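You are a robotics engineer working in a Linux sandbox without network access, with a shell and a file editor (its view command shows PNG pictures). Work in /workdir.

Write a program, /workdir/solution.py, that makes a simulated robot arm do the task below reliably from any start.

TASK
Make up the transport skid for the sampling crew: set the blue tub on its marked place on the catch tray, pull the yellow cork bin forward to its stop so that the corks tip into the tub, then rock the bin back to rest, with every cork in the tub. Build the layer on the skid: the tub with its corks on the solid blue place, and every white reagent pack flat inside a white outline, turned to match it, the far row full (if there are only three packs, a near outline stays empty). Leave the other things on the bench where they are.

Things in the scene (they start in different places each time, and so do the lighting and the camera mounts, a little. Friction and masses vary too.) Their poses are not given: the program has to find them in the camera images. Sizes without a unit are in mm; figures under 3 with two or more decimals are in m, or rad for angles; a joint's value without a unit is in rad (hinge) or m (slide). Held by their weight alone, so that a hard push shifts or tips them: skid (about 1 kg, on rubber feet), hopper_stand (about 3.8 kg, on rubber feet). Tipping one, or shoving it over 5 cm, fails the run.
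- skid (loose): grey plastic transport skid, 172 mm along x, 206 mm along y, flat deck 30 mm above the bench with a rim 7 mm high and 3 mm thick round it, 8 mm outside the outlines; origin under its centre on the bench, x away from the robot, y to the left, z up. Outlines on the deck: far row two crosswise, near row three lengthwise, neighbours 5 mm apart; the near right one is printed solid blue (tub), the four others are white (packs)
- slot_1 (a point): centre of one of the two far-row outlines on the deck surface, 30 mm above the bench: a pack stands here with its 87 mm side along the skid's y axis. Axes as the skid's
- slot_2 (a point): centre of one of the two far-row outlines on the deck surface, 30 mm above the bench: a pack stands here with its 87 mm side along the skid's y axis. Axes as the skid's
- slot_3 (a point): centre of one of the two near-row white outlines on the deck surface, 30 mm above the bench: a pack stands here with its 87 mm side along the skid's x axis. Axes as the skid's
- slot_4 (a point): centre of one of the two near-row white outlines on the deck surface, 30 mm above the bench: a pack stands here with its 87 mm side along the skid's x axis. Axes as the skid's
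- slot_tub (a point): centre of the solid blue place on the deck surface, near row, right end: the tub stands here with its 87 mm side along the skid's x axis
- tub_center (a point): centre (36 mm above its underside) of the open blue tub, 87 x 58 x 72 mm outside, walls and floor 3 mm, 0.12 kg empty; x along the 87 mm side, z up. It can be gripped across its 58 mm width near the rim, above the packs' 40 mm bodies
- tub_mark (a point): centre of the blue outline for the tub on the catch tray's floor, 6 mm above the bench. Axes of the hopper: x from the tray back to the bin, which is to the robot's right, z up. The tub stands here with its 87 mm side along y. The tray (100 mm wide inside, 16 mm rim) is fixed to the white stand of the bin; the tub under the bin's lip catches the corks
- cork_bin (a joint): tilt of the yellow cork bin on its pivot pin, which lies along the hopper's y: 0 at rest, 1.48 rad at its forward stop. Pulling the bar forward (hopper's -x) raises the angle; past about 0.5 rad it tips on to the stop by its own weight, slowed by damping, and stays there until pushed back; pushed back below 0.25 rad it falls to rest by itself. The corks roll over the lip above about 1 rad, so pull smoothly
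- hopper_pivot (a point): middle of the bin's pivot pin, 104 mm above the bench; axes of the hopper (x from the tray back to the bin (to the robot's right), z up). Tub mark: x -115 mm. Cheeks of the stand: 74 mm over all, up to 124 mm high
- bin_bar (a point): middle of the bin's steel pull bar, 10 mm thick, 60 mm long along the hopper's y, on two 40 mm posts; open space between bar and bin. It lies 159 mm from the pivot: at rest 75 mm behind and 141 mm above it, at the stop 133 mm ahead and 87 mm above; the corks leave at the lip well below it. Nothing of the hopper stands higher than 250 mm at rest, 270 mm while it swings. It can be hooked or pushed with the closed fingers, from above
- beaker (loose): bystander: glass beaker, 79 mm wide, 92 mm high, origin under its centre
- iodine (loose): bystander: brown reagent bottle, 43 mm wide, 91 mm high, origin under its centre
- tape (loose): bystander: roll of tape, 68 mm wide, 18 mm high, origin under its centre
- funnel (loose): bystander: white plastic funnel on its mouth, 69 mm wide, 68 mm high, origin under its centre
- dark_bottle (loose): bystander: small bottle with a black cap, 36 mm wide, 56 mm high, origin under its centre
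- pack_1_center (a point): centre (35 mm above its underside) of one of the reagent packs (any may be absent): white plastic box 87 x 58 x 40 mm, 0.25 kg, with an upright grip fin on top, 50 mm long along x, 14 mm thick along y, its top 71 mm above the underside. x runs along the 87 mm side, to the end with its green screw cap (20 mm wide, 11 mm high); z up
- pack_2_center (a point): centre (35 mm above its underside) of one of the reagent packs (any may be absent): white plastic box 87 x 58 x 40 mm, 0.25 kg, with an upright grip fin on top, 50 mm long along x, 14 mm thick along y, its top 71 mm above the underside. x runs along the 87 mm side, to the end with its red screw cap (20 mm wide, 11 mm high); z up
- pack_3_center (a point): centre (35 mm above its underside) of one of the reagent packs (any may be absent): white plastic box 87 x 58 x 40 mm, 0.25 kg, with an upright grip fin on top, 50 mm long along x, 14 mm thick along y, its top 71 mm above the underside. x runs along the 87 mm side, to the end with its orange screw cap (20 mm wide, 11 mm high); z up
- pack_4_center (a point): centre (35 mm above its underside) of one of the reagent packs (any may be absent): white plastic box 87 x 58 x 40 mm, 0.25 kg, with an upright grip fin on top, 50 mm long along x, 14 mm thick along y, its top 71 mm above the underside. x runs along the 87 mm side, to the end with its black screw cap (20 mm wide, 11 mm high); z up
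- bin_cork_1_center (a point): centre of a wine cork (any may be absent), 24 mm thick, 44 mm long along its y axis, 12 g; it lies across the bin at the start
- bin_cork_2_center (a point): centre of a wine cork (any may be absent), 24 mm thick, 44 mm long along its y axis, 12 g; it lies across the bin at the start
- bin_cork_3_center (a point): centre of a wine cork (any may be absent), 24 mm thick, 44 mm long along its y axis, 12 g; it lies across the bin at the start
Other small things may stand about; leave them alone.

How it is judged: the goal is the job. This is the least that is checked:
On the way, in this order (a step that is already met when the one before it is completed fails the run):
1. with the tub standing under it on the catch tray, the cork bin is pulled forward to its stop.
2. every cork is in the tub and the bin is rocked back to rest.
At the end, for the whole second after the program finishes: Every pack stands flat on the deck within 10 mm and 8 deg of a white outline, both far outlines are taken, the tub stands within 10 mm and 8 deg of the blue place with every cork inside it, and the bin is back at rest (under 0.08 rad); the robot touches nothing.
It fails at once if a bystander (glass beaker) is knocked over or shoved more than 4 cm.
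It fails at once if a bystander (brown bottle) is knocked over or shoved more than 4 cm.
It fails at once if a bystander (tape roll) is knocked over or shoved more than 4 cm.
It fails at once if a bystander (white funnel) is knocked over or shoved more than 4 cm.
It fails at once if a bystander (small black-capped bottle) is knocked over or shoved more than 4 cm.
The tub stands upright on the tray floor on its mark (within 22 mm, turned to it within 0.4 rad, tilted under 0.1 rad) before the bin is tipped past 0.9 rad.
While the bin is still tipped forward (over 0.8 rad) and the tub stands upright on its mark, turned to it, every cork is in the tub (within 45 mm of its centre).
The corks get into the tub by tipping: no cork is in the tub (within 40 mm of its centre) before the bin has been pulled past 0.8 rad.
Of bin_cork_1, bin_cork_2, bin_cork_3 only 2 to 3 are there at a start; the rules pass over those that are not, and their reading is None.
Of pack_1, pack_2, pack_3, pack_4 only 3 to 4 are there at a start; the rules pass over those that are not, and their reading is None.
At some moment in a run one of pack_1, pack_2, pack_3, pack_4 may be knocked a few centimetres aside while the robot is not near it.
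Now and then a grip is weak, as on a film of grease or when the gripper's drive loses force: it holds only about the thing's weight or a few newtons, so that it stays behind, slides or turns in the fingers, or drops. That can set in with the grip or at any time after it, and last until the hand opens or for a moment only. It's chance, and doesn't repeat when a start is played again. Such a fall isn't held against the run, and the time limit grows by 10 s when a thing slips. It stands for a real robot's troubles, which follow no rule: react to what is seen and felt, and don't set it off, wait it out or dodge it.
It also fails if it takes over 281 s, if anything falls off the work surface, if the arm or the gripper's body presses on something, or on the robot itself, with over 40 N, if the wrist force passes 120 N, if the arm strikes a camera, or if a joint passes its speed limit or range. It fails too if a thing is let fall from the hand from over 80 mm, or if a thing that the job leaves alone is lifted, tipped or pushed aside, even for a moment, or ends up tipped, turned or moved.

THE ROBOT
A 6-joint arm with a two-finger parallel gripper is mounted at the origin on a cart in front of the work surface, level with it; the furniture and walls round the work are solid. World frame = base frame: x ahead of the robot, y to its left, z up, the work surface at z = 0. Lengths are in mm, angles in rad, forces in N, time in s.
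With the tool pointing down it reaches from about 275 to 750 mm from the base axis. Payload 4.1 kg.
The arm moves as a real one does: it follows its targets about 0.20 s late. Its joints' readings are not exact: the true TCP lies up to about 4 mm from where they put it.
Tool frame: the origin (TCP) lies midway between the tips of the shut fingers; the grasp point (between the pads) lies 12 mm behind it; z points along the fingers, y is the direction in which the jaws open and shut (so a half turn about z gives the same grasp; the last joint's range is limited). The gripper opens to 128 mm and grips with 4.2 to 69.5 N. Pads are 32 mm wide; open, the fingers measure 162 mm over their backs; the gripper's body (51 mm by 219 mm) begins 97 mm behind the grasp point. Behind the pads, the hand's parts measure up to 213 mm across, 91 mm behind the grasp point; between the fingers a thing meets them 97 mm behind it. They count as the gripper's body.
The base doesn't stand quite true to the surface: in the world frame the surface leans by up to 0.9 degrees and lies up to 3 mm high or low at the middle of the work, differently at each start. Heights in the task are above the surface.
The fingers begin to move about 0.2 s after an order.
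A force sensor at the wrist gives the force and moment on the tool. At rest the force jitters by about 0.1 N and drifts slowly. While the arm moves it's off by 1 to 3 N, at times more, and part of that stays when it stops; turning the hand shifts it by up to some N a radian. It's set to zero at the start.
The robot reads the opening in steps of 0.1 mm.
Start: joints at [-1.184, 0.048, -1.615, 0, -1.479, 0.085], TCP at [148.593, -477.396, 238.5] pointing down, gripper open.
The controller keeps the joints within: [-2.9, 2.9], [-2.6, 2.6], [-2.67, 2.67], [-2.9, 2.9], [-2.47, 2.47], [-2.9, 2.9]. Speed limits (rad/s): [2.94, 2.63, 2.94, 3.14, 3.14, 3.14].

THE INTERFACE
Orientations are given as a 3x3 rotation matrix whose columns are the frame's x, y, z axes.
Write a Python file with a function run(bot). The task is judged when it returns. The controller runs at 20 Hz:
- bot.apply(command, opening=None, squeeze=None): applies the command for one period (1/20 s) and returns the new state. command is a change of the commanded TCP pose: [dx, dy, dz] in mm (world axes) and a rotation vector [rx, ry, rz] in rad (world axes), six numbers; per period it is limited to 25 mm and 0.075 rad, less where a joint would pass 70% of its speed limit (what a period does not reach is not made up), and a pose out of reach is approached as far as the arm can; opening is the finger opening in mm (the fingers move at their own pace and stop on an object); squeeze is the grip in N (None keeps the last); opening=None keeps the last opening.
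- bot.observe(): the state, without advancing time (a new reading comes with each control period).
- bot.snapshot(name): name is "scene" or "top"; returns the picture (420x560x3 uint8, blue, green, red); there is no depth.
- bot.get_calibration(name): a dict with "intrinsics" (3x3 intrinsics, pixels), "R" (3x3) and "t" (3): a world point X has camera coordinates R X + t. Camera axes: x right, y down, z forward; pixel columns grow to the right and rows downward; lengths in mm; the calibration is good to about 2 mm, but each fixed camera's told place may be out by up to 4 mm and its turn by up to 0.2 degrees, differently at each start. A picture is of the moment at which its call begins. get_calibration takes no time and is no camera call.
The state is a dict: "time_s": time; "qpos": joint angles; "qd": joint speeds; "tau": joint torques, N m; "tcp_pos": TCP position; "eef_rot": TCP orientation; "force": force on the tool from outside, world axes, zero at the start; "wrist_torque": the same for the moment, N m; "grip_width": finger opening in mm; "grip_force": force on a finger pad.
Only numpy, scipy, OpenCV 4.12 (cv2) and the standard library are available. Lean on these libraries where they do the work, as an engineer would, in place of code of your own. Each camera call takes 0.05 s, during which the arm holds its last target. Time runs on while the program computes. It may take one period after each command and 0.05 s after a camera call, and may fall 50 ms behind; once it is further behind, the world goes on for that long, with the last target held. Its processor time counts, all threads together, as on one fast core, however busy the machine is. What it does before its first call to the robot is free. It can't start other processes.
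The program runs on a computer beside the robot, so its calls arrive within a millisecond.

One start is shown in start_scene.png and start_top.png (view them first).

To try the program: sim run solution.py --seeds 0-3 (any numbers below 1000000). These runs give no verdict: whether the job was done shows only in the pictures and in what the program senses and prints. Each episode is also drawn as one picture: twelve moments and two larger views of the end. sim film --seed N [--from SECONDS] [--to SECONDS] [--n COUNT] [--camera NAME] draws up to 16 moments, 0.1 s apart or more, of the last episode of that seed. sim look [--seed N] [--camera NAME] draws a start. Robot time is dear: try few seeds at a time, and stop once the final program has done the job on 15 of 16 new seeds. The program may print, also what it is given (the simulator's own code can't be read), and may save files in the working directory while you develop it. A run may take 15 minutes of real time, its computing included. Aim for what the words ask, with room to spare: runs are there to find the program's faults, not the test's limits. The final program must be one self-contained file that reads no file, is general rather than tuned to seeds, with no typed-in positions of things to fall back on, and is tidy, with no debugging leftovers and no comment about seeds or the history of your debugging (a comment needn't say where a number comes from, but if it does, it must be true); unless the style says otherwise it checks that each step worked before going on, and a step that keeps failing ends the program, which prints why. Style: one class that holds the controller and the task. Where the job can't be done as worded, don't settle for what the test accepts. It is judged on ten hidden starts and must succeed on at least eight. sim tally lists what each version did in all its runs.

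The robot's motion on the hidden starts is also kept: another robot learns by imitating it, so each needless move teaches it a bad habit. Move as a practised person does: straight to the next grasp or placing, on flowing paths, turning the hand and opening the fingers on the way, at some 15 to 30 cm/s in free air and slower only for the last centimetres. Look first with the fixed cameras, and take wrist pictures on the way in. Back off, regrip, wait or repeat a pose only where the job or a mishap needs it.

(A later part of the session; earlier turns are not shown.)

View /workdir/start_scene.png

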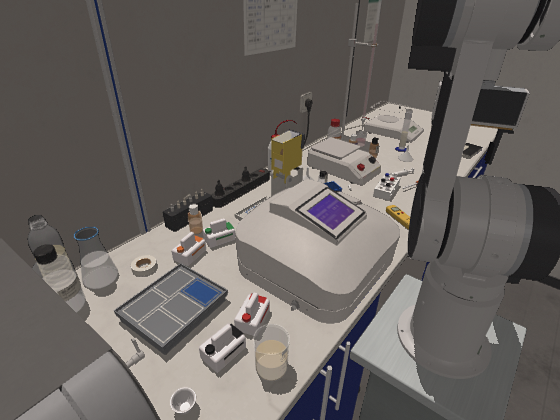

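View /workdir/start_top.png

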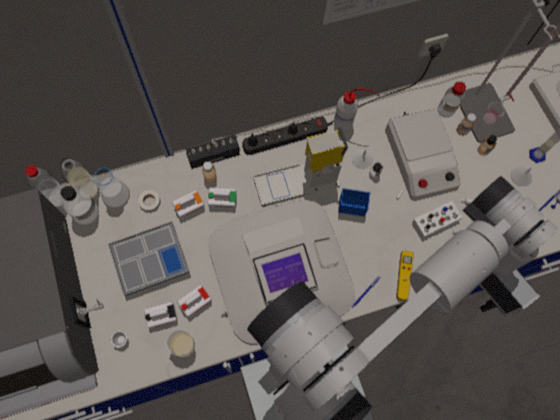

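```bash
cd /workdir; python3 - <<'E'
from ed import Ed
e=Ed('solution.py')
e.rep("cv2.convexHull(corners[1::2])","cv2.convexHull(corners[1::2].copy())")
e.rep("(-0.28, 154)","(-0.28, 155)")
e.rep('''        self.forces.append(self.state["force"])
''','''        self.forces.append(self.state["force"])
        if self.grip and self.state["grip_force"] < self.squeeze / 2:
            self.doubt_grip(LOOSE)
''')
e.save()
E
python3 t3.py > o.txt; cut -c1-12 o.txt| tr '\n' ' ';  tail -1 o.txt
```

```text
3 bin -0.03  4 bin 0.02 [ 3 bin -0.03  4 bin 0.02 [ 4 bin -0.00  4 bin -0.00  3 bin -0.05  4 bin 0.02 [ 3 bin -0.00  3 bin -0.00  3 bin 0.02 [ bar -0.03; p bar -0.03; pull0.2 0.12; pull0.4 0.32; pull0.6 0.50; pull0.8 0.80; p1 1.40; p2 1.40; p3 1.40; open 1.50; shut 1.40; side 0.90; p4 1.27; p5 1.55;
```

```bash
cd /workdir; sed -i 's/angle > BIN_STOP - 0.15/angle > BIN_STOP - 0.17/' solution.py; sim run --help | head -3; time sh dev.sh 5,7,9,11
```

```text
usage: sim run [-h] [--seeds SEEDS] [--film] program

positional arguments:
seed 5: ran (59.78 s, 0.68 s of it while the program computed)
  peaks (forces smoothed over 0.04 s; joint_speed as a share of its limit): {'wrist_N': 27.26, 'joint_speed': 0.45}
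  printed:
    log 148176 touches 7 packs 4
    orange pack ok [-0.2 -1.6] -0.5 | green pack ok [-0.2 -0.4] -1.0 | red pack ok [-2.2 -0.9] 0.1 | black pack ok [ 0.5 -1.9] -0.3 | tub ok [ 0.5 -1.3] -1.3
seed 7: ran (79.1 s, 0.55 s of it while the program computed)
  peaks (forces smoothed over 0.04 s; joint_speed as a share of its limit): {'wrist_N': 25.21, 'joint_speed': 0.51}
  printed:
    stopped: Traceback (most recent call last):
      File "/workdir/dev.py", line 1098, in run
        try: j.work()
             ~~~~~~^^
      File "/workdir/dev.py", line 1023, in work
        raise RuntimeError(f"cannot get the {thing.name} to its place")
    RuntimeError: cannot get the tub to its place
    
    log 168423 touches 6 packs 3
    38.70   on green pack FAIL [-7.6 -0.2] -6.3
    38.70   on red pack FAIL [-15.   -8.1] -3.4
    40.70   on green pack FAIL [-7.6 -0.2] -6.3
    40.70   on red pack FAIL [-15.1  -8.1] -3.1
    41.75   on green pack FAIL [-7.3 -0.2] -6.2
    41.75   on red pack FAIL [-15.1  -8.1] -3.1
    43.10   on green pack FAIL [-7.3  0.3] -5.8
    44.90   on green pack FAIL [-7.4  0.5] -5.3
    46.60   on green pack FAIL [-6.8  0.2] -5.4
    47.65   on green pack FAIL [-6.8  0.2] -5.4
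    55.45 askew (FAIL before) tub True [ 655.2 -109.2   -0.3] [0. 0.]
    59.85 askew (FAIL before) tub True [ 655.2 -109.2   -0.3] [0. 0.]
    64.30 askew (FAIL before) tub True [ 655.3 -109.1   -0.3] [0. 0.]
    68.80 askew (FAIL before) tub True [ 655.5 -109.2   -0.2] [0. 0.]
    73.20 askew (FAIL before) tub True [ 655.3 -109.1   -0.2] [0. 0.]
    77.70 askew (FAIL before) tub True [ 655.4 -109.2   -0.2] [0. 0.]
    red pack ok [ 0.2 -0.3] -0.0 | black pack ok [-0.3 -0.4] -1.2 | green pack ok [ 0.6 -0.7] 0.0 | tub tray [ 137.8 -382.3] 2.3
seed 9: ran (66.03 s, 1.12 s of it while the program computed)
  peaks (forces smoothed over 0.04 s; joint_speed as a share of its limit): {'wrist_N': 23.85, 'joint_speed': 0.42}
  printed:
    log 129121 touches 7 packs 4
    48.77   on black pack FAIL [-9.3  8.7] 0.5
    51.27   on black pack FAIL [-9.6  8.8] 0.3
    52.33   on black pack FAIL [-9.6  8.8] 0.3
    orange pack ok [-0.3 0.5] 0.5 | green pack ok [ 0.7 -0.4] 0.5 | red pack ok [0.1 0.8] 1.3 | black pack ok [0.4 0.3] 0.5 | tub ok [-0.3 0.6] 0.2
seed 11: ran (58.0 s, 0.55 s of it while the program computed)
  peaks (forces smoothed over 0.04 s; joint_speed as a share of its limit): {'wrist_N': 27.85, 'joint_speed': 0.46}
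  printed:
    log 133772 touches 6 packs 3
    27.35   on black pack FAIL [6.7 2.4] -2.7
    31.95   on black pack FAIL [6.7 2.4] -2.8
    34.35   on black pack FAIL [6.7 2.5] -2.7
    35.40   on black pack FAIL [6.7 2.5] -2.7
    green pack ok [0.5 1.1] -1.7 | red pack ok [ 3.5 -0.1] 1.2 | black pack ok [-0.7 0.2] 0.5 | tub ok [-0.3 -0.4] -0.6
seed 5 drawn, picture: /workdir/pics/film_21_5.png
seed 7 drawn, picture: /workdir/pics/film_21_7.png
seed 9 drawn, picture: /workdir/pics/film_21_9.png
seed 11 drawn, picture: /workdir/pics/film_21_11.png
4 run

real	3m25.358s
user	0m0.060s
sys	0m0.007s
```

```bash
cd /workdir; wc -l solution.py; grep -h "fit.* tub " logs/168423.txt | head -14; grep -h ' bin' logs/{168423,148176,129121,133772}.txt; awk '$1>19&&$1<44' logs/133772.txt | grep -v -E "learn|halt|on (red|green)"; cat > t5.py <<'E'
import pickle,sys,cv2,numpy as np
R=[]
for k in sys.argv[1:]:
    L,S,V,C=pickle.load(open('logs/%s.pkl'%k,'rb')); tb=[float(l.split()[0]) for l in L if ' bin ' in l]
    g=lambda cam,t:min((v for v in V if v[0]==cam),key=lambda v:abs(v[1]['time_s']-t))[2]
    z=lambda im,x,y,w:cv2.resize(im[y:y+w,x:x+w],(400,400),interpolation=cv2.INTER_CUBIC)
    R.append(np.hstack([z(g('scene',tb[-2]-.05),220,135,90),z(g('scene',tb[-1]),220,135,90),z(g('top',tb[-1]),240,135,80),z(g('scene',999),115,230,125)]))
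cv2.imwrite('pics/m0.png',np.vstack(R))
E
python3 t5.py 168423 148176 129121 133772
```

View /workdir/pics/m0.png

```text
1060 solution.py
24.25    fit ['scene'] tub [682.4 158.4   2.8] yaw 89.9 tilt 0.0 sup 0.99 con 0.96
28.00    fit ['scene'] tub [ 654.6 -110.2  106.5] yaw 175.9 tilt 0.2 sup 1.00 con 1.00
38.65    fit ['scene'] tub None
38.70    fit ['top'] tub [ 652.2 -108.1    5.6] yaw 177.1 tilt 0.0 sup 0.94 con 0.79
53.10    fit ['scene'] tub None
53.15    fit ['top'] tub None
53.15    fit ['scene'] tub None
55.45    fit ['top'] tub [ 655.2 -109.2   -0.2] yaw 176.6 tilt 0.0 sup 0.88 con 0.79
57.50    fit ['scene'] tub None
57.55    fit ['top'] tub None
57.55    fit ['scene'] tub None
59.85    fit ['top'] tub [ 655.2 -109.2   -0.2] yaw 176.6 tilt 0.0 sup 0.89 con 0.79
61.95    fit ['scene'] tub None
62.00    fit ['top'] tub None
34.65   bin 1.40
38.55   bin -0.05
46.48   bin 1.42
50.38   bin -0.00
44.72   bin 1.32
48.62   bin -0.00
44.55   bin 1.30
44.75   bin 1.42
48.65   bin -0.00
19.88    fit ['scene'] red pack [595.3 358.8  25.5] yaw 80.9 tilt 0.0 sup 0.76 con 0.93
20.08 pick black pack True [362.7 346.6  44.1] [73.6  0.   0. ] w 13.9 [-0.1  0.1  2.1] clear 85
22.58    fit ['scene'] black pack [513.6 326.4 108. ] yaw -8.8 tilt 0.2 sup 0.84 con 1.00
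24.18  touch True err [ 0.7 -1.   0.5]
24.33 put True
24.38   on black pack ok [ 0.7 -1. ] 0.0
26.18    fit ['scene'] tub [668.9  34.1  -2.1] yaw 96.5 tilt 0.0 sup 0.92 con 0.95
26.18   on black pack ok [ 0.7 -1. ] 0.0
27.28    fit ['scene'] green pack [580.3 271.7  26.3] yaw 78.2 tilt 0.0 sup 0.77 con 0.97
27.28    fit ['scene'] red pack [599.5 361.2  25.9] yaw 81.5 tilt 0.0 sup 0.74 con 0.90
27.35    fit ['scene'] black pack [518.8 331.1  25.8] yaw -12.3 tilt 0.0 sup 0.79 con 1.00
27.35   on black pack FAIL [6.7 2.4] -2.7
27.50 pick tub True [669.5  33.7  53.1] [6.5 0.  0. ] w 87.1 [-0.4  0.4  3.7] clear 67
29.95    fit ['scene'] tub [ 669.1 -109.8  106.2] yaw 166.8 tilt 0.2 sup 0.98 con 1.00
31.75  touch True err [ 0.5 -0.2  0.2]
31.90 put True
31.95    fit ['scene'] green pack [580.2 271.6  26.1] yaw 78.1 tilt 0.0 sup 0.76 con 0.96
31.95    fit ['scene'] red pack [599.5 361.1  25.5] yaw 81.4 tilt 0.0 sup 0.74 con 0.90
31.95    fit ['scene'] black pack [518.7 331.1  25.5] yaw -12.3 tilt 0.0 sup 0.80 con 1.00
31.95   on black pack FAIL [6.7 2.4] -2.8
31.95   on tub ok [ 0.5 -0.2] -0.0
34.35    fit ['scene'] black pack [518.7 331.2  25.5] yaw -12.3 tilt 0.0 sup 0.79 con 1.00
34.35   on black pack FAIL [6.7 2.5] -2.7
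34.35   on tub ok [ 0.5 -0.2] -0.0
35.40   on black pack FAIL [6.7 2.5] -2.7
35.40   on tub ok [ 0.5 -0.2] -0.0
35.60 pick black pack True [519.2 330.9  74.4] [-12.3   0.    0. ] w 13.9 [0.3 0.3 2.9] clear 69
36.85    fit ['scene'] black pack [513.4 327.8 105.4] yaw -9.8 tilt 0.2 sup 0.82 con 1.00
36.85   on tub ok [ 0.5 -0.1] -0.0
38.50  touch True err [ 0.3 -0.3  0. ]
38.65 put True
38.70   on black pack ok [ 0.3 -0.3] 0.0
38.70   on tub ok [ 0.5 -0.1] -0.0
```

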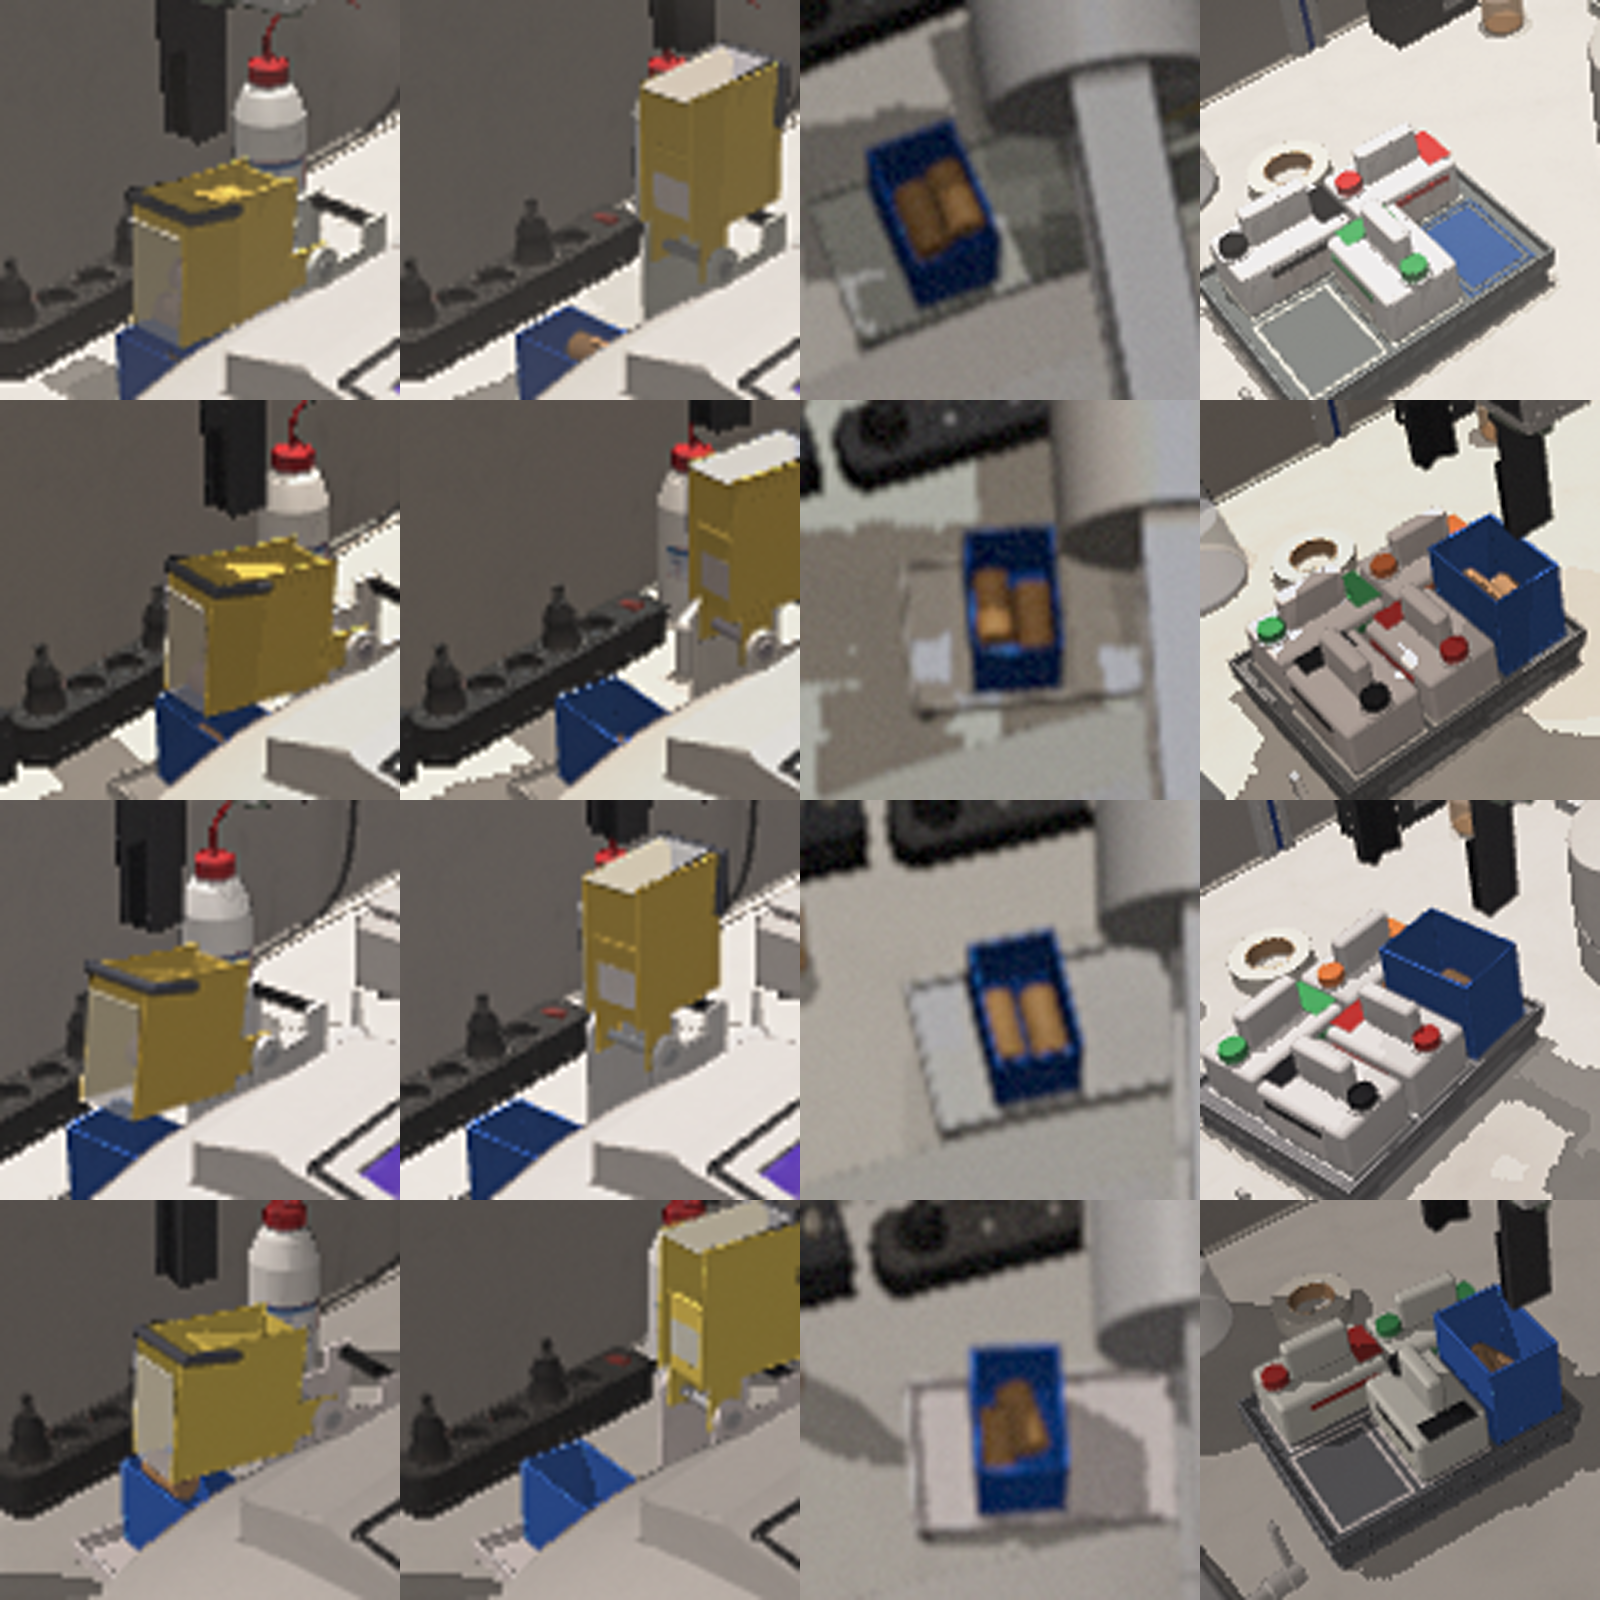

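```bash
cd /workdir; python3 - <<'E'
from ed import Ed
e=Ed('solution.py')
e.rep("thing.lost |= gone","thing.lost |= gone and \"scene\" in thing.pixels")
e.rep("np.abs(goal - start)[3:].max() / TURN_SPEED","np.linalg.norm((goal - start)[3:]) / TURN_SPEED")
e.rep("np.abs(moves[:, 3:]).max(1) / TURN_SPEED","np.linalg.norm(moves[:, 3:], axis=1) / TURN_SPEED")
e.between("    def choose_grasp(","    def pick(",'''    def choose_grasp(self, thing):
        """The lean that gives the gripper's body room, and the slide and opening for the fingers."""
        room = self.clearances([self.grasp_pose(thing, lean) for lean in LEANS], BODY_POINTS, thing)
        lean = LEANS[np.argmax(np.minimum(room, 13) - 20 * np.abs(LEANS))]
        poses, options = [self.grasp_pose(thing, lean, slide) for slide in thing.slides], []
        for play in (11.0, 8.0, 5.5, 4.0):
            sides = thing.width / 2 + play + np.array([0, FINGER[1]])
            room = self.clearances(poses, grid(np.linspace(-16, 16, 5), np.r_[sides, -sides], [0, 15]), thing)
            options += [(min(gap, play, 7) + 0.1 * play - 0.12 * abs(slide), slide, thing.width + 2 * play)
                        for gap, slide in zip(room, thing.slides)]
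        return lean, *max(options)[1:]

    def approach(self, thing):
        """Bring the open hand over a thing and look again; the grasp pose, or None if it has moved."""
        lean, slide, opening = self.choose_grasp(thing)
        expected = self.grasp_pose(thing, lean, slide)
        if not (self.travel(expected, opening) and self.glide(self.lead - raised(18), APPROACH_SPEED)):
            return None
        if thing is not self.tub or not thing.placed:
            self.track([thing])
        grasp = self.grasp_pose(thing, lean, slide)
        moved = thing.lost or np.linalg.norm((grasp - expected)[:3]) > 8 or abs((grasp - expected)[3]) > 0.15
        return None if moved else grasp

''')
e.rep("jaws_in=38.0, jaws_out=28.0,\n            slides","slides"); e.rep("jaws_in=102.0, jaws_out=96.0,\n            slides","slides")
e.rep("squeeze=45.0, slides","squeeze=45.0,\n            slides"); e.rep("squeeze=35.0, slides","squeeze=35.0,\n            slides")
e.rep("self.let_go(thing.jaws_in)","self.let_go(thing)"); e.rep("self.let_go(thing.jaws_out)","self.let_go(thing)")
e.rep('''    def let_go(self, opening):
        self.grip, self.opening = None, opening
''','''    def let_go(self, thing):
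        self.grip, self.opening = None, max(thing.width, self.state["grip_width"]) + 9
''')
e.between("    def pull_bin(","    def rock_bin_back(",'''    def behind_bar(self, tilt, yaw, gap=0.0):
        """Hand pose with the shut fingers' side against the back of the bar."""
        angle = BAR_REST + tilt
        return self.at_hopper((FINGER[0] + BAR_THICKNESS) / 2 + gap - BAR_RADIUS * np.sin(angle),
                              BAR_RADIUS * np.cos(angle) - 13 + 8 * tilt, yaw)

    def pull_bin(self, yaw):
        """Draw the bar along its arc and follow the bin as it tips; True once it is at its stop."""
        if self.glide(self.behind_bar(0, yaw), APPROACH_SPEED / 2) and all(
                self.glide(self.behind_bar(tilt, yaw), BIN_SPEED) for tilt in np.linspace(0.1, 1, 10)):
            self.glide(self.at_hopper(-130, 135, yaw), BIN_SPEED)
        return self.wait_for_bin(BIN_STOP)

''')
e.rep("BAR_RADIUS, BAR_REST, BIN_STOP = 159.7,","BAR_RADIUS, BAR_THICKNESS, BAR_REST, BIN_STOP = 159.7, 10.0,")
e.between("    def rock_bin_back(","    # ---------------------------------------------------------------- the job",'''    def push_bin_back(self, yaw):
        """Push bar and lid back with the fingers' edge, on an arc that widens and yields."""
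        def before_bar(angle, radius):
            return self.at_hopper(-FINGER[0] / 2 - radius * np.sin(angle), radius * np.cos(angle), yaw)
        start = before_bar(1.3, 154)
        if not (self.glide(start + raised(75), SPEED) and self.glide(start, 1.5 * APPROACH_SPEED)):
            return
        free, give = np.median(self.forces, axis=0), 0.0
        off_the_stop, onward = np.linspace((1.28, 148), (0.8, 153), 22), np.linspace((0.76, 153), (-0.28, 155), 27)
        for angle, radius in np.r_[off_the_stop, onward]:
            if np.linalg.norm(self.state["force"] - free) > BUMP:
                give += 0.5
            if not self.glide(before_bar(angle, radius + give), SPEED, 2 * BUMP):
                return

    def wait_for_bin(self, angle):
        for _ in range(12):
            if abs(self.bin_angle() - angle) < 0.17:
                return True
            self.pause(0.15)
        return False

    def check_tub(self, view):
        """See the tub on the tray; where the hand left it is kept unless it has clearly moved."""
        left = copy(self.tub)
        if not (self.confirm([view], self.tub) or self.search(view, self.tub)):
            return False
        if np.linalg.norm(self.position(self.tub) - self.position(left)) < 6:
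            self.tub.pixels = left.pixels
        return True

    def cork_areas(self, view):
        """Pixels of cork colour within the tub's outline, and elsewhere on the tray."""
        def outline(thing, box):
            corners = self.position(thing) + grid(*box.T) @ self.axes(thing).T
            hull = cv2.convexHull(np.round(project(self.camera(view.name, self.belief), corners)).astype(np.int32))
            return cv2.fillConvexPoly(np.zeros(view.image.shape[:2], np.uint8), hull, 1) > 0
        cork = self.colour_match(view.image, "orange") > 0.9
        tub, tray = outline(self.tub, self.tub.solids[0]), outline(self.hopper, block(TRAY, 0, 30))
        return np.sum(cork & tub), np.sum(cork & tray & ~tub)

    def tip_corks(self):
        """Pull the bin to its stop over the tub, rock it back and see that the corks are in the tub."""
        yaw = self.wrist_yaw(self.hopper.yaw, self.position(self.hopper))
        hook = self.behind_bar(0, yaw, 14)
        if not (self.travel(hook, 0.0) and self.glide(hook, APPROACH_SPEED)):
            return
        self.tub.lost = not self.check_tub(self.look("top"))
        if self.tub.lost or not self.stands_on(self.tub, self.place_for(self.tub)) or not self.pull_bin(yaw):
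            return
        for _ in range(ATTEMPTS):
            self.push_bin_back(yaw)
            self.pause(0.1)
            view = self.look("top")
            self.rise(20)
            self.glide(self.at_hopper(-60, 180, yaw), LIFT_SPEED, np.inf)
            if self.wait_for_bin(0.0):
                break
            self.glide(self.at_hopper(-150, 180, yaw), SPEED)
        else:
            raise RuntimeError("the cork bin does not go back to rest")
        seen = self.check_tub(view)
        inside, beside = self.cork_areas(view)
        self.corks_tipped, self.cork_spilt = inside > CORK_PIXELS or not seen, beside > CORK_PIXELS

''')
e.rep("TRAY_FLOOR = 6.0","TRAY, TRAY_FLOOR = (150.0, 100.0), 6.0")
e.rep("PACK_COLOURS = ","CORK_PIXELS = 50                            # about half a cork in the top picture\nPACK_COLOURS = ")
e.rep("        self.grip, self.height_doubt, self.corks_tipped = None, 10.0, False\n","        self.grip, self.height_doubt = None, 10.0\n        self.corks_tipped = self.cork_spilt = False\n        self.tries = Counter()\n")
e.between("    def work(self):","    def find_lost(","")
e.between("    def check_tub_on_mark(","\n\ndef run",'''    def count_try(self, step, limit):
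        self.tries[step] += 1
        if self.tries[step] > limit:
            raise RuntimeError(f"failed {limit} times to {step}")

    def work(self):
        self.first_look()
        while True:
            self.find_lost()
            thing = self.next_thing()
            if not self.corks_tipped and self.stands_on(self.tub, self.place_for(self.tub)):
                self.count_try("tip the corks into the tub", ATTEMPTS)
                self.tip_corks()
                self.track(self.packs)
            elif thing:
                place = self.place_for(thing)
                self.count_try(f"put the {thing.name} on the {place.base.name}", 2 * ATTEMPTS)
                grasp = self.approach(thing)
                if grasp is not None:
                    thing.slot = place.slot
                    self.transfer(thing, place, grasp)
                    self.track([pack for pack in self.packs if pack is not thing])
            elif self.layer_complete():
                break
        if self.cork_spilt:
            raise RuntimeError("the layer is built, but a cork fell beside the tub")

    def layer_complete(self):
        """Lift the hand clear and check everything once more."""
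        self.count_try("finish the layer", 2 * ATTEMPTS)
        self.lift_to(max(CLEAR_VIEW, self.lead[2]))
        self.arrive()
        self.pause(0.2)
        self.track(self.packs + [self.tub])
        self.find_lost()
        return not self.next_thing()
''')
e.rep('''        if route[0, 2] > self.lead[2] + 20:
            self.glide(self.lead + raised(12), APPROACH_SPEED, np.inf)
        if not self.glide(route[0], LIFT_SPEED, np.inf):
''','''        if not self.lift_to(route[0, 2]):
''')
e.rep('''        self.glide(self.lead + raised(height), LIFT_SPEED, np.inf)
''','''        return self.glide(self.lead + raised(height), LIFT_SPEED, np.inf)

    def lift_to(self, height):
        """Go straight up, gently at first because the neighbours are close."""
        if height > self.lead[2] + 20:
            self.glide(self.lead + raised(12), APPROACH_SPEED, np.inf)
        return self.rise(height - self.lead[2])
''')
e.rep("DECK, 6.0)","DECK, 5.0)")
e.save()
e=Ed('hooks.py'); e.rep("any(r) and","(abs(r[0])>.01 or r[1] or r[2] not in (36,109)) and"); e.rep("wrap('tip_corks',lambda r:j.bot.snapshot('top'))","wrap('cork_areas',lambda r,v:print('corks',*r)); wrap('check_tub',lambda r,v:log('check_tub',r or 'FAIL'))")
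e.rep("[print(l) for l in L if 'FAIL' in l or 'REJECT' in l]","[print(l) for l in list({(l.split()[2] if '  on ' in l else l):l for l in L[::-1] if 'FAIL' in l or 'REJECT' in l or 'choice' in l}.values())[::-1]]"); e.save()
E
sed -n '1,135p;255,300p;590,1100p' solution.py
```

```text
"""Make up the transport skid: lay the packs, tip the corks into the tub, add the tub.

Things are found by fitting their edges in the two fixed cameras.  A Kalman filter
merges those sightings, views of the thing in the hand and every touch-down into an
estimate of the cameras' errors and of the bench's lean.

The tub is held by its ends: held across its width, the long gripper body would hit
the bin when the tub is on its mark.  The packs go first, which frees the tub's ends.

Lengths are in mm and angles in rad.  A hand pose is [x, y, z, yaw, lean, roll], where
lean turns the hand about the jaws' axis and all-zero angles point the fingers down.
"""
from collections import Counter, deque
from copy import copy
from itertools import product
from types import SimpleNamespace

import cv2
import numpy as np
from scipy.spatial import ConvexHull
from scipy.spatial.transform import Rotation

DT = 0.05
UP = np.array([0.0, 0.0, 1.0])
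REACH, BENCH_FRONT = (275.0, 750.0), 200.0

# Things.
BOX = np.array([87.0, 58.0])
PACK_BODY, PACK_CAP, PACK_TOP, FIN_THICKNESS = 40.0, 51.0, 71.0, 14.0
TUB_TOP = 72.0
FOOTPRINT = np.array([(x, y, 0) for x in np.linspace(-43.5, 43.5, 7) for y in np.linspace(-29, 29, 5)])
SKID, DECK, SKID_RIM = np.array([172.0, 206.0]), 30.0, 37.0
FAR_SLOTS = [(46.0, -46.0, np.pi / 2), (46.0, 46.0, np.pi / 2)]     # x, y, yaw on the skid
NEAR_SLOTS = [(-31.5, 0.0, 0.0), (-31.5, 63.0, 0.0)]
TUB_SLOT = (-31.5, -63.0, 0.0)
TRAY, TRAY_FLOOR = (150.0, 100.0), 6.0
PIVOT = np.array([115.0, 0.0, 104.0])       # from the bench under the tub mark
BIN_CORNERS = np.array(list(product((-23.0, 68.0), (-26.0, 26.0), (30.0, 139.0))))      # from the pivot
BAR_RADIUS, BAR_THICKNESS, BAR_REST, BIN_STOP = 159.7, 10.0, -0.489, 1.48

# Vision.  A colour is its hue in degrees, its hue tolerance and BGR weights that bring it out.
COLOURS = {"green": (132, 35, (0, 1, -1)), "red": (0, 12, (0, -1, 1)),
           "orange": (26, 14, (-1, 0, 1)), "black": (None, None, (-0.33, -0.33, -0.33)),
           "blue": (217, 22, (1, 0, -1)), "yellow": (50, 13, (-1, 0, 1)),
           "purple": (262, 20, (1, -1, 0))}
CORK_PIXELS = 50                            # about half a cork in the top picture
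PACK_COLOURS = ("green", "red", "orange", "black")
CREASE, WHITE_LINE, COLOUR_EDGE, COLOUR_LINE = range(4)
STANDING = (20, 20, 0.01, 1e-4, 1e-4, 0.3)   # how far a fit may shift and turn a thing
ASKEW = (20, 20, 20, 0.3, 0.3, 0.3)

# Parts of the filter's state: camera turns and shifts, bench plane, shift in the fingers.
CAMERA_ERROR = {"scene": slice(0, 6), "top": slice(6, 12)}
PLANE, SLIP = slice(12, 15), slice(15, 18)
PRIOR = np.array(([0.0022] * 3 + [2.6] * 3) * 2 + [2.2, 0.008, 0.008] + [1.0] * 3)

# Hand and motion.
FINGER = np.array([32.0, 17.0, 103.0])
HAND_BODY = np.array([51.0, 219.0, 110.0])
BODY_POINTS = np.array([(x, y, z) for x in (-26, 26) for y in np.linspace(-110, 110, 7) for z in (103, 160, 213)])
WRIST_RANGE = 2.6
LEANS = np.linspace(-0.6, 0.6, 13)
SPEED, LIFT_SPEED, BIN_SPEED, APPROACH_SPEED, TOUCH_SPEED = 280.0, 180.0, 110.0, 80.0, 15.0
TURN_SPEED = 1.3
SMOOTHING = np.array([1, 2, 3, 3, 3, 3, 2, 1]) / 18
TOUCH, KNOCK, BUMP = 3.0, 7.0, 14.0         # changes of force, N
CLUTTER, MARGIN = 95.0, 20.0                # height of the loose things about; room kept in passing
ABOVE_NEIGHBOURS = PACK_CAP + 6
SLIPS = [(0, 0), (9, 0), (16, 0), (0, 0.25), (0, -0.25), (9, 0.25), (9, -0.25), (5, 0.5), (5, -0.5)]
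LOOSE = (3.0, 0.6, 8.0)
ATTEMPTS = 3
CLEAR_VIEW = 170.0


def turn(vector):
    """Rotation matrix of a rotation vector."""
    return cv2.Rodrigues(np.asarray(vector, float))[0]


def attitude(yaw, lean=0.0, roll=0.0):
    return turn([0, 0, yaw]) @ turn([0, lean, 0]) @ turn([roll, 0, 0])


def pose_of(point, axes, near=0.0):
    """The hand pose with these axes whose yaw is closest to `near`."""
    yaw, lean, roll = Rotation.from_matrix(axes).as_euler("ZYX")
    return np.r_[point, near + (yaw - near + np.pi) % (2 * np.pi) - np.pi, lean, roll]


def raised(height):
    return np.array([0, 0, height, 0, 0, 0], float)


def half_turns(angle, near=0.0):
    """The angle, give or take half turns, that is closest to `near`."""
    return near + (angle - near + np.pi / 2) % np.pi - np.pi / 2


def grid(*axes):
    return np.stack(np.meshgrid(*axes, indexing="ij"), -1).reshape(-1, len(axes)).astype(float)


def rectangle(size, centre=(0, 0)):
    return np.array([[1, 1], [-1, 1], [-1, -1], [1, -1]]) * np.asarray(size) / 2 + centre


def block(size, bottom, top, centre=(0, 0)):
    """Lowest and highest corner of an upright box."""
    corners = rectangle(size, centre)
    return np.array([[*corners[2], bottom], [*corners[0], top]])


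def prism_edges(outline, bottom, top, kind):
    """Samples of a prism's edges: point, tangent, both face normals, prism centre, kind."""
    ring = np.c_[outline, np.zeros(len(outline))]
    sides = np.roll(ring, -1, 0) - ring
    normals = np.cross(sides, UP)
    centre = ring.mean(0) + UP * (bottom + top) / 2
    rows = []
    for i, (corner, side, normal) in enumerate(zip(ring, sides, normals)):
        for start, span, other in ((corner + UP * top, side, UP), (corner + UP * bottom, side, -UP),
                                   (corner + UP * bottom, UP * (top - bottom), normals[i - 1])):
            length = np.linalg.norm(span)
            count = round(length / (3.0 if kind == COLOUR_EDGE else 5.0))
            rows += [np.r_[start + span * (k + 0.5) / count, span / length, normal, other, centre, kind]
                     for k in range(count)]
    return np.array(rows)


def solids_of(placed):
    """Corners, oversize, origins and axes of all the boxes of (thing, origin, axes) entries."""
    return map(np.array, zip(*[(solid, thing.oversize, origin, axes)
                               for thing, origin, axes in placed for solid in thing.solids]))


        name = "scene" if "scene" in thing.pixels else "top"
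        middle = self.back_project(name, thing.pixels[name], thing.level + thing.middle, belief)
        return middle - self.axes(thing)[:, 2] * thing.middle

    @staticmethod
    def axes(thing):
        return attitude(thing.yaw, *thing.tilt)

    def standing(self):
        """The things that were found and are not in the hand, each with its origin and axes."""
        return [(thing, self.position(thing), self.axes(thing))
                for thing in [self.skid, self.hopper, self.instrument, self.tub] + self.packs
                if thing.pixels and not (self.grip and self.grip.thing is thing)]

    def learn(self, residual, noise, gate=4.0):
        """Kalman update towards residual(belief) = 0; False if that is too unlikely."""
        error = np.atleast_1d(residual(self.belief))
        slopes = np.array([(residual(self.belief + step) - error) / step.sum()
                           for step in np.diag(PRIOR * 0.01)]).T
        inverse = np.linalg.inv(slopes @ self.covariance @ slopes.T + noise ** 2 * np.eye(len(error)))
        if error @ inverse @ error > gate ** 2:
            return False
        gain = self.covariance @ slopes.T @ inverse
        self.belief = self.belief - gain @ error
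        self.covariance = self.covariance - gain @ slopes @ self.covariance
        return True

    def match_cameras(self, thing):
        """Both cameras must put a thing that both saw in the same place."""
        def disagreement(belief):
            a, b = (self.back_project(name, pixel, thing.level + thing.middle, belief)
                    for name, pixel in thing.pixels.items())
            return (a - b)[:2]
        if len(thing.pixels) == 2:
            self.learn(disagreement, 0.6 if thing is self.skid else 2.0)

    # ---------------------------------------------------------------- vision

    def look(self, name):
        """A picture, scaled so that the bench and the other pale things are about 1."""
        state = self.bot.observe()
        image = self.bot.snapshot(name).astype(np.float32)
        some = image[::8, ::8].reshape(-1, 3)
        brightness = some.sum(1)
        pale = np.median(some[brightness >= np.percentile(brightness, 70)], axis=0)
        image = cv2.transform(image, np.diag(1 / pale))
        self.recent.append(self.lead.copy())
        pose = SMOOTHING @ np.array(self.recent)
        spin = Rotation.from_matrix(attitude(*pose[3:]) @ attitude(*self.sent[3:]).T).as_rotvec()
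        self.state = self.bot.apply(np.r_[pose[:3] - self.sent[:3], spin], self.opening, self.squeeze)
        self.sent = pose
        self.forces.append(self.state["force"])
        if self.grip and self.state["grip_force"] < self.squeeze / 2:
            self.doubt_grip(LOOSE)

    def halt(self):
        """Stop where the hand is now."""
        self.lead = np.r_[self.state["tcp_pos"], self.sent[3:]]
        self.recent.extend([self.lead.copy()] * len(SMOOTHING))
        self.step()

    def dropped(self):
        return bool(self.grip) and self.state["grip_width"] < self.grip.thing.width - 6

    def glide(self, goal, speed, guard=BUMP):
        """Lead the hand to a pose without stopping there.

        False if the load is lost on the way or, with the hand halted, if the force changes by
        more than `guard`.
        """
        start = self.lead
        time = max(np.linalg.norm((goal - start)[:3]) / speed, np.linalg.norm((goal - start)[3:]) / TURN_SPEED)
        for self.lead in np.linspace(start, goal, max(round(time / DT), 1) + 1)[1:]:
            if not self.guarded_step(guard):
                return False
        return True

    def guarded_step(self, guard):
        self.step()
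        if np.linalg.norm(self.forces[-1] - np.median(self.forces, axis=0)) > guard:
            self.halt()
            return False
        return not self.dropped()

    def arrive(self, guard=BUMP):
        """Let the commanded pose catch up with the lead."""
        while not np.allclose(self.sent, self.lead, atol=1e-6):
            if not self.guarded_step(guard) and not self.dropped():
                return False
        return not self.dropped()

    def pause(self, time):
        for _ in range(round(time / DT)):
            self.step()

    def rise(self, height):
        return self.glide(self.lead + raised(height), LIFT_SPEED, np.inf)

    def lift_to(self, height):
        """Go straight up, gently at first because the neighbours are close."""
        if height > self.lead[2] + 20:
            self.glide(self.lead + raised(12), APPROACH_SPEED, np.inf)
        return self.rise(height - self.lead[2])

    def back_off(self, height):
        """Lift off something that was touched, and forget the force felt there."""
        self.rise(height)
        self.pause(0.4)
        self.forces.extend([self.state["force"]] * self.forces.maxlen)

    def clearances(self, poses, points, thing):
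        """For each hand pose, the distance from points of the hand to the nearest other thing."""
        boxes, _, origins, axes = solids_of(other for other in self.standing() if other[0] is not thing)
        placed = np.vstack([pose[:3] + points @ attitude(*pose[3:]).T for pose in poses])
        local = (placed - origins[:, None]) @ axes
        return np.maximum(boxes[:, :1] - local, local - boxes[:, 1:]).max(2).min(0).reshape(len(poses), -1).min(1)

    def safe_heights(self, poses):
        """Lowest TCP heights at which the hand and its load pass over everything."""
        half = (max(self.opening, self.state["grip_width"]) / 2 + FINGER[1]) * np.array([-1, 0, 1])
        lowest = [grid([-16, 16], half, [0]), BODY_POINTS[BODY_POINTS[:, 2] == FINGER[2]]]
        if self.grip:
            underside = FOOTPRINT[::2] - UP * self.grip.thing.middle
            lowest.append(self.in_hand(self.belief) + underside @ self.grip.axes.T)
        arms = np.vstack(lowest) @ Rotation.from_euler("ZYX", poses[:, 3:]).as_matrix().transpose(0, 2, 1)
        x, y = (poses[:, None, :2] + arms[..., :2]).transpose(2, 0, 1)
        tops = np.full(x.shape, CLUTTER)
        for box, _, origin, axes in zip(*solids_of(self.standing())):
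            if origin[2] + box[1, 2] > CLUTTER:
                u, v = ((x - origin[0]) * axes[0, k] + (y - origin[1]) * axes[1, k] - box[:, k].mean() for k in (0, 1))
                reach = (box[1] - box[0]) / 2 + MARGIN
                over = (np.abs(u) < reach[0]) & (np.abs(v) < reach[1])
                tops[over] = np.maximum(tops[over], origin[2] + box[1, 2])
        return (tops - arms[..., 2]).max(1) + MARGIN

    def route(self, goal):
        """A short, low arc over the obstacles, from above the lead pose to above the goal."""
        share = np.linspace(0, 1, 25)
        line = self.lead + share[:, None] * (goal - self.lead)
        sideways = np.sin(np.pi * share)[:, None] * np.r_[np.cross(UP, (goal - self.lead)[:3]), 0, 0, 0]
        routes = line + np.linspace(-0.24, 0.24, 9)[:, None, None] * sideways
        routes[..., 2] = self.safe_heights(routes.reshape(-1, 6)).reshape(routes.shape[:2])
        routes[:, [0, -1], 2] = np.maximum(routes[:, [0, -1], 2], line[[0, -1], 2])
        for heights in routes[..., 2]:      # bridge the hollows
            crests = np.sort(ConvexHull(np.r_[np.c_[share, heights], [[0, 0], [1, 0]]]).vertices)[:-2]
            heights[:] = np.interp(share, share[crests], heights[crests])
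        radii = np.linalg.norm(routes[..., :2], axis=2)
        cramped = np.abs(radii - np.clip(radii, REACH[0] + 70, REACH[1] - 40)).sum(1)
        length = np.linalg.norm(np.diff(routes[..., :3], axis=1), axis=2).sum(1)
        return routes[np.argmin(length + 3 * routes[..., 2].max(1) + cramped)]

    def travel(self, goal, opening=None):
        """Rise and cross to above a pose, turning the hand and setting the fingers on the way."""
        route = self.route(goal)
        if not self.lift_to(route[0, 2]):
            return False
        if opening is not None:
            self.opening = opening
        moves = np.diff(route, axis=0)
        times = np.r_[0, np.cumsum(np.maximum(np.linalg.norm(moves[:, :3], axis=1) / SPEED,
                                              np.linalg.norm(moves[:, 3:], axis=1) / TURN_SPEED))]
        for time in np.linspace(0, times[-1], int(times[-1] / DT) + 2)[1:]:
            self.lead = np.array([np.interp(time, times, column) for column in route.T])
            if not self.guarded_step(BUMP):
                return False
        return True

    def wrist_yaw(self, yaw, point):
        """Of the yaws that give the same grasp, the nearest one that the last joint allows."""
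        nearest = half_turns(yaw, self.lead[3])
        bearing = np.arctan2(point[1], point[0])
        return nearest if abs(nearest - bearing) < WRIST_RANGE else half_turns(yaw, bearing)

    # ---------------------------------------------------------------- picking and placing

    def grasp_pose(self, thing, lean=0.0, slide=0.0):
        """The hand pose that grips a thing, leaning about the jaws' axis and slid along the pads."""
        origin, axes = self.position(thing), self.axes(thing)
< truncated lines 314-389 >
...ies in the hand, also if it has slid or turned; False if unseen."""
        thing = self.grip.thing
        held, hand = self.held(view.state, self.belief), self.hand_axes(view.state)
        pads = view.state["tcp_pos"] + hand[:, 2] * 10
        best = None
        for sag, swing in SLIPS:
            swung = turn(hand[:, 1] * swing)
            freedom = (20, 20, 0.01, *(0.003 + np.abs(swing * self.grip.axes[1])))
            fit = self.fit([view], thing, pads + swung @ (held.origin - pads) - UP * sag, swung @ held.axes, freedom)
            if fit and (not best or fit.support > best.support + 0.1):
                best = fit
            if best and best.support > thing.certain:
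                break
        if not best:
            return False
        if np.linalg.norm(best.rotation[:, 2] - held.axes[:, 2]) > 0.12:
            self.grip.axes = hand.T @ best.rotation
            self.doubt_grip(LOOSE)

        def misfit(belief):
            return project(self.camera("scene", belief), self.held(view.state, belief).middle) - best.pixels["scene"]
        if not self.learn(misfit, 0.4):
            self.doubt_grip(LOOSE)
            return self.learn(misfit, 0.4)
        return True

    @staticmethod
    def place_on(base, slot, level, tolerance):
        """A place, as x, y and yaw on another thing and a height above the bench."""
        return SimpleNamespace(base=base, slot=slot, level=level, tolerance=tolerance)

    def target(self, place):
        """Origin and yaw of a thing that stands on a place."""
        x, y, yaw = place.slot
        origin = self.position(place.base) + self.axes(place.base) @ (x, y, 0)
        origin[2] = self.bench(origin, self.belief) + place.level
        return origin, place.base.yaw + yaw

    def crowding(self, thing, place):
        """For each other loose thing: how far it reaches into a place, and the way away from it."""
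        origin, yaw = self.target(place)
        axes, found = attitude(yaw), []
        for other in self.packs + [self.tub]:
            if other is not thing:
                points = (self.position(other) + FOOTPRINT @ self.axes(other).T - origin) @ axes
                depths = BOX / 2 - np.abs(points[:, :2])
                deepest = depths.min(1).argmax()
                side = depths[deepest].argmin()
                found.append((depths[deepest, side], -np.sign(points[deepest, side]) * axes[:, side], other))
        return sorted(found, key=lambda entry: -entry[0])

    def blocked(self, thing, place):
        return self.crowding(thing, place)[0][0] > 3

    def placing_pose(self, place):
        """The hand pose that stands the held thing flat on a place, clear of its neighbours."""
        origin, yaw = self.target(place)
        origin += np.clip(sum(np.clip(depth + 3, 0, 4) * away
                              for depth, away, _ in self.crowding(self.grip.thing, place)), -4, 4)
        across = self.wrist_yaw(yaw + self.grip.thing.jaws_yaw, origin)
        hands = [attitude(yaw + flip) @ self.grip.axes.T for flip in (0, np.pi)]
        hand = max(hands, key=lambda hand: hand[:, 1] @ attitude(across)[:, 1])
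        return pose_of(origin + UP * self.grip.thing.middle - hand @ self.in_hand(self.belief), hand, across)

    def touch_down(self, place, start):
        """Lower the thing, slowly from height `start`; False if it stops at the wrong height."""
        def gap(belief):
            origin = self.held(self.state, belief).origin
            return origin[2] - self.bench(origin, belief) - place.level
        pose = self.placing_pose(place)
        if (self.glide(pose + raised(start), APPROACH_SPEED, KNOCK)
                and self.glide(pose - raised(20), TOUCH_SPEED, TOUCH)) or self.dropped():
            return False
        return self.learn(gap, 0.6)

    def put(self, place):
        """Carry the held thing to a place and stand it there; False if it slips out or is blocked."""
        thing = self.grip.thing
        for _ in range(2):
            if (self.travel(self.placing_pose(place)) and self.line_up(place)
                    and self.touch_down(place, self.height_doubt + 2 * np.sqrt(self.covariance[-1, -1]))):
                break
            if self.dropped() or self.blocked(thing, place):
                return False
            self.doubt_grip(LOOSE)
            self.back_off(10)
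        else:
            return False
        self.height_doubt = 6.0
        if np.linalg.norm(self.placing_pose(place)[:2] - self.state["tcp_pos"][:2]) > place.tolerance / 2:
            self.rise(4)
            self.pause(0.2)
            self.touch_down(place, 5)
        self.note_pose(self.held(self.state, self.belief), place.level)
        self.let_go(thing)
        thing.placed = True
        return True

    def note_pose(self, held, level):
        """Record that the held thing now stands where the hand has it."""
        thing = self.grip.thing
        middle = np.r_[held.middle[:2], self.bench(held.middle, self.belief) + level + thing.middle]
        thing.pixels = {"scene": project(self.camera("scene", self.belief), middle)}
        thing.yaw, thing.tilt, thing.level = np.arctan2(held.axes[1, 0], held.axes[0, 0]), (0.0, 0.0), level

    def line_up(self, place):
        """Sink to just above the neighbours, check the grip on the way and correct for it."""
        height = self.lead[2] - self.placing_pose(place)[2]
        self.glide(self.lead - raised(min(30, height - ABOVE_NEIGHBOURS - 6)), 50)
        if self.dropped():
            return False
        view = self.look("scene")
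        self.check_grip(view)
        if place.base is self.skid:
            self.track([pack for pack in self.packs if pack.placed], view)
        return not self.blocked(self.grip.thing, place) and self.glide(self.placing_pose(place) + raised(ABOVE_NEIGHBOURS), APPROACH_SPEED)

    def stands_on(self, thing, place):
        origin, yaw = self.target(place)
        return (np.linalg.norm(self.position(thing) - origin) < place.tolerance
                and abs(half_turns(thing.yaw - yaw)) < place.tolerance / 65 and not any(thing.tilt))

    def transfer(self, thing, place, grasp):
        """Pick a thing and put it on a place, or back where it was if that place is blocked."""
        if not self.pick(thing, grasp):
            print(f"missed the {thing.name}")
            thing.lost = True
            return
        if self.blocked(thing, place):
            self.let_go(thing)
            return
        thing.placed = False
        home = self.place_on(copy(thing), (0, 0, 0), thing.level, 12.0)
        if self.put(place):
            return
        if not self.dropped():
            print(f"the place for the {thing.name} is blocked")
            if self.put(home):
                return
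        if not self.dropped():
            raise RuntimeError(f"cannot set the {thing.name} down")
        print(f"the {thing.name} slipped from the fingers")
        self.note_pose(self.held(self.state, self.belief), thing.level)
        self.let_go(thing)
        self.arrive()
        thing.lost = not (self.confirm([self.look("top"), self.look("scene")], thing) and self.stands_on(thing, home))

    # ---------------------------------------------------------------- the cork bin

    def at_hopper(self, x, z, yaw):
        """Hand pose with the TCP at (x, z) from the pivot."""
        point = self.position(self.hopper) + self.axes(self.hopper) @ (PIVOT + (x, 0, z))
        return np.r_[point, yaw, 0, 0]

    def behind_bar(self, tilt, yaw, gap=0.0):
        """Hand pose with the shut fingers' side against the back of the bar."""
        angle = BAR_REST + tilt
        return self.at_hopper((FINGER[0] + BAR_THICKNESS) / 2 + gap - BAR_RADIUS * np.sin(angle),
                              BAR_RADIUS * np.cos(angle) - 13 + 8 * tilt, yaw)

    def pull_bin(self, yaw):
        """Draw the bar along its arc and follow the bin as it tips; True once it is at its stop."""
        if self.glide(self.behind_bar(0, yaw), APPROACH_SPEED / 2) and all(
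                self.glide(self.behind_bar(tilt, yaw), BIN_SPEED) for tilt in np.linspace(0.1, 1, 10)):
            self.glide(self.at_hopper(-130, 135, yaw), BIN_SPEED)
        return self.wait_for_bin(BIN_STOP)

    def push_bin_back(self, yaw):
        """Push bar and lid back with the fingers' edge, on an arc that widens and yields."""
        def before_bar(angle, radius):
            return self.at_hopper(-FINGER[0] / 2 - radius * np.sin(angle), radius * np.cos(angle), yaw)
        start = before_bar(1.3, 154)
        if not (self.glide(start + raised(75), SPEED) and self.glide(start, 1.5 * APPROACH_SPEED)):
            return
        free, give = np.median(self.forces, axis=0), 0.0
        off_the_stop, onward = np.linspace((1.28, 148), (0.8, 153), 22), np.linspace((0.76, 153), (-0.28, 155), 27)
        for angle, radius in np.r_[off_the_stop, onward]:
            if np.linalg.norm(self.state["force"] - free) > BUMP:
                give += 0.5
            if not self.glide(before_bar(angle, radius + give), SPEED, 2 * BUMP):
                return

    def wait_for_bin(self, angle):
        for _ in range(12):
            if abs(self.bin_angle() - angle) < 0.17:
                return True
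            self.pause(0.15)
        return False

    def check_tub(self, view):
        """See the tub on the tray; where the hand left it is kept unless it has clearly moved."""
        left = copy(self.tub)
        if not (self.confirm([view], self.tub) or self.search(view, self.tub)):
            return False
        if np.linalg.norm(self.position(self.tub) - self.position(left)) < 6:
            self.tub.pixels = left.pixels
        return True

    def cork_areas(self, view):
        """Pixels of cork colour within the tub's outline, and elsewhere on the tray."""
        def outline(thing, box):
            corners = self.position(thing) + grid(*box.T) @ self.axes(thing).T
            hull = cv2.convexHull(np.round(project(self.camera(view.name, self.belief), corners)).astype(np.int32))
            return cv2.fillConvexPoly(np.zeros(view.image.shape[:2], np.uint8), hull, 1) > 0
        cork = self.colour_match(view.image, "orange") > 0.9
        tub, tray = outline(self.tub, self.tub.solids[0]), outline(self.hopper, block(TRAY, 0, 30))
        return np.sum(cork & tub), np.sum(cork & tray & ~tub)

    def tip_corks(self):
        """Pull the bin to its stop over the tub, rock it back and see that the corks are in the tub."""
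        yaw = self.wrist_yaw(self.hopper.yaw, self.position(self.hopper))
        hook = self.behind_bar(0, yaw, 14)
        if not (self.travel(hook, 0.0) and self.glide(hook, APPROACH_SPEED)):
            return
        self.tub.lost = not self.check_tub(self.look("top"))
        if self.tub.lost or not self.stands_on(self.tub, self.place_for(self.tub)) or not self.pull_bin(yaw):
            return
        for _ in range(ATTEMPTS):
            self.push_bin_back(yaw)
            self.pause(0.1)
            view = self.look("top")
            self.rise(20)
            self.glide(self.at_hopper(-60, 180, yaw), LIFT_SPEED, np.inf)
            if self.wait_for_bin(0.0):
                break
            self.glide(self.at_hopper(-150, 180, yaw), SPEED)
        else:
            raise RuntimeError("the cork bin does not go back to rest")
        seen = self.check_tub(view)
        inside, beside = self.cork_areas(view)
        self.corks_tipped, self.cork_spilt = inside > CORK_PIXELS or not seen, beside > CORK_PIXELS

    # ---------------------------------------------------------------- the job

    def place_for(self, thing):
        """Where a thing goes next: a pack keeps its outline or gets a free one, far row first."""
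        if thing is self.tub and not self.corks_tipped:
            return self.place_on(self.hopper, (0.0, 0.0, np.pi / 2), TRAY_FLOOR, 10.0)
        free = [slot for slot in FAR_SLOTS + NEAR_SLOTS if all(pack.slot != slot for pack in self.packs)]
        return self.place_on(self.skid, TUB_SLOT if thing is self.tub else thing.slot or free[0], DECK, 5.0)

    def next_thing(self):
        """The thing to move next, or None: strays on the skid, then the other packs, then the tub."""
        def urgency(thing):
            origin = self.position(thing)
            return (thing is self.tub, not self.over_skid(origin, 10),
                    self.crowding(thing, self.place_for(thing))[0][0] > 1, np.linalg.norm(origin - self.lead[:3]))
        waiting = [thing for thing in self.packs + [self.tub] if not self.stands_on(thing, self.place_for(thing))]
        if not waiting:
            return None
        thing = min(waiting, key=urgency)
        depth, _, neighbour = self.crowding(thing, self.place_for(thing))[0]
        return neighbour if depth > 1 else thing

    def find_lost(self):
        """Swing the arm out of both cameras' way and find what was dropped, missed or knocked."""
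        for thing in self.packs + [self.tub]:
            if thing.lost:
                x, y, _ = self.position(thing)
                aside = attitude(np.arctan2(y, x) - 0.65) @ (np.mean(REACH), 0, 250)
                self.travel(np.r_[aside, self.wrist_yaw(self.lead[3], aside), 0, 0])
                self.arrive()
                if not any(self.search_askew(thing) for _ in range(ATTEMPTS)):
                    raise RuntimeError(f"cannot find the {thing.name} standing anywhere near where it was")

    def count_try(self, step, limit):
        self.tries[step] += 1
        if self.tries[step] > limit:
            raise RuntimeError(f"failed {limit} times to {step}")

    def work(self):
        self.first_look()
        while True:
            self.find_lost()
            thing = self.next_thing()
            if not self.corks_tipped and self.stands_on(self.tub, self.place_for(self.tub)):
                self.count_try("tip the corks into the tub", ATTEMPTS)
                self.tip_corks()
                self.track(self.packs)
            elif thing:
                place = self.place_for(thing)
                self.count_try(f"put the {thing.name} on the {place.base.name}", 2 * ATTEMPTS)
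                grasp = self.approach(thing)
                if grasp is not None:
                    thing.slot = place.slot
                    self.transfer(thing, place, grasp)
                    self.track([pack for pack in self.packs if pack is not thing])
            elif self.layer_complete():
                break
        if self.cork_spilt:
            raise RuntimeError("the layer is built, but a cork fell beside the tub")

    def layer_complete(self):
        """Lift the hand clear and check everything once more."""
        self.count_try("finish the layer", 2 * ATTEMPTS)
        self.lift_to(max(CLEAR_VIEW, self.lead[2]))
        self.arrive()
        self.pause(0.2)
        self.track(self.packs + [self.tub])
        self.find_lost()
        return not self.next_thing()


def run(bot):
```

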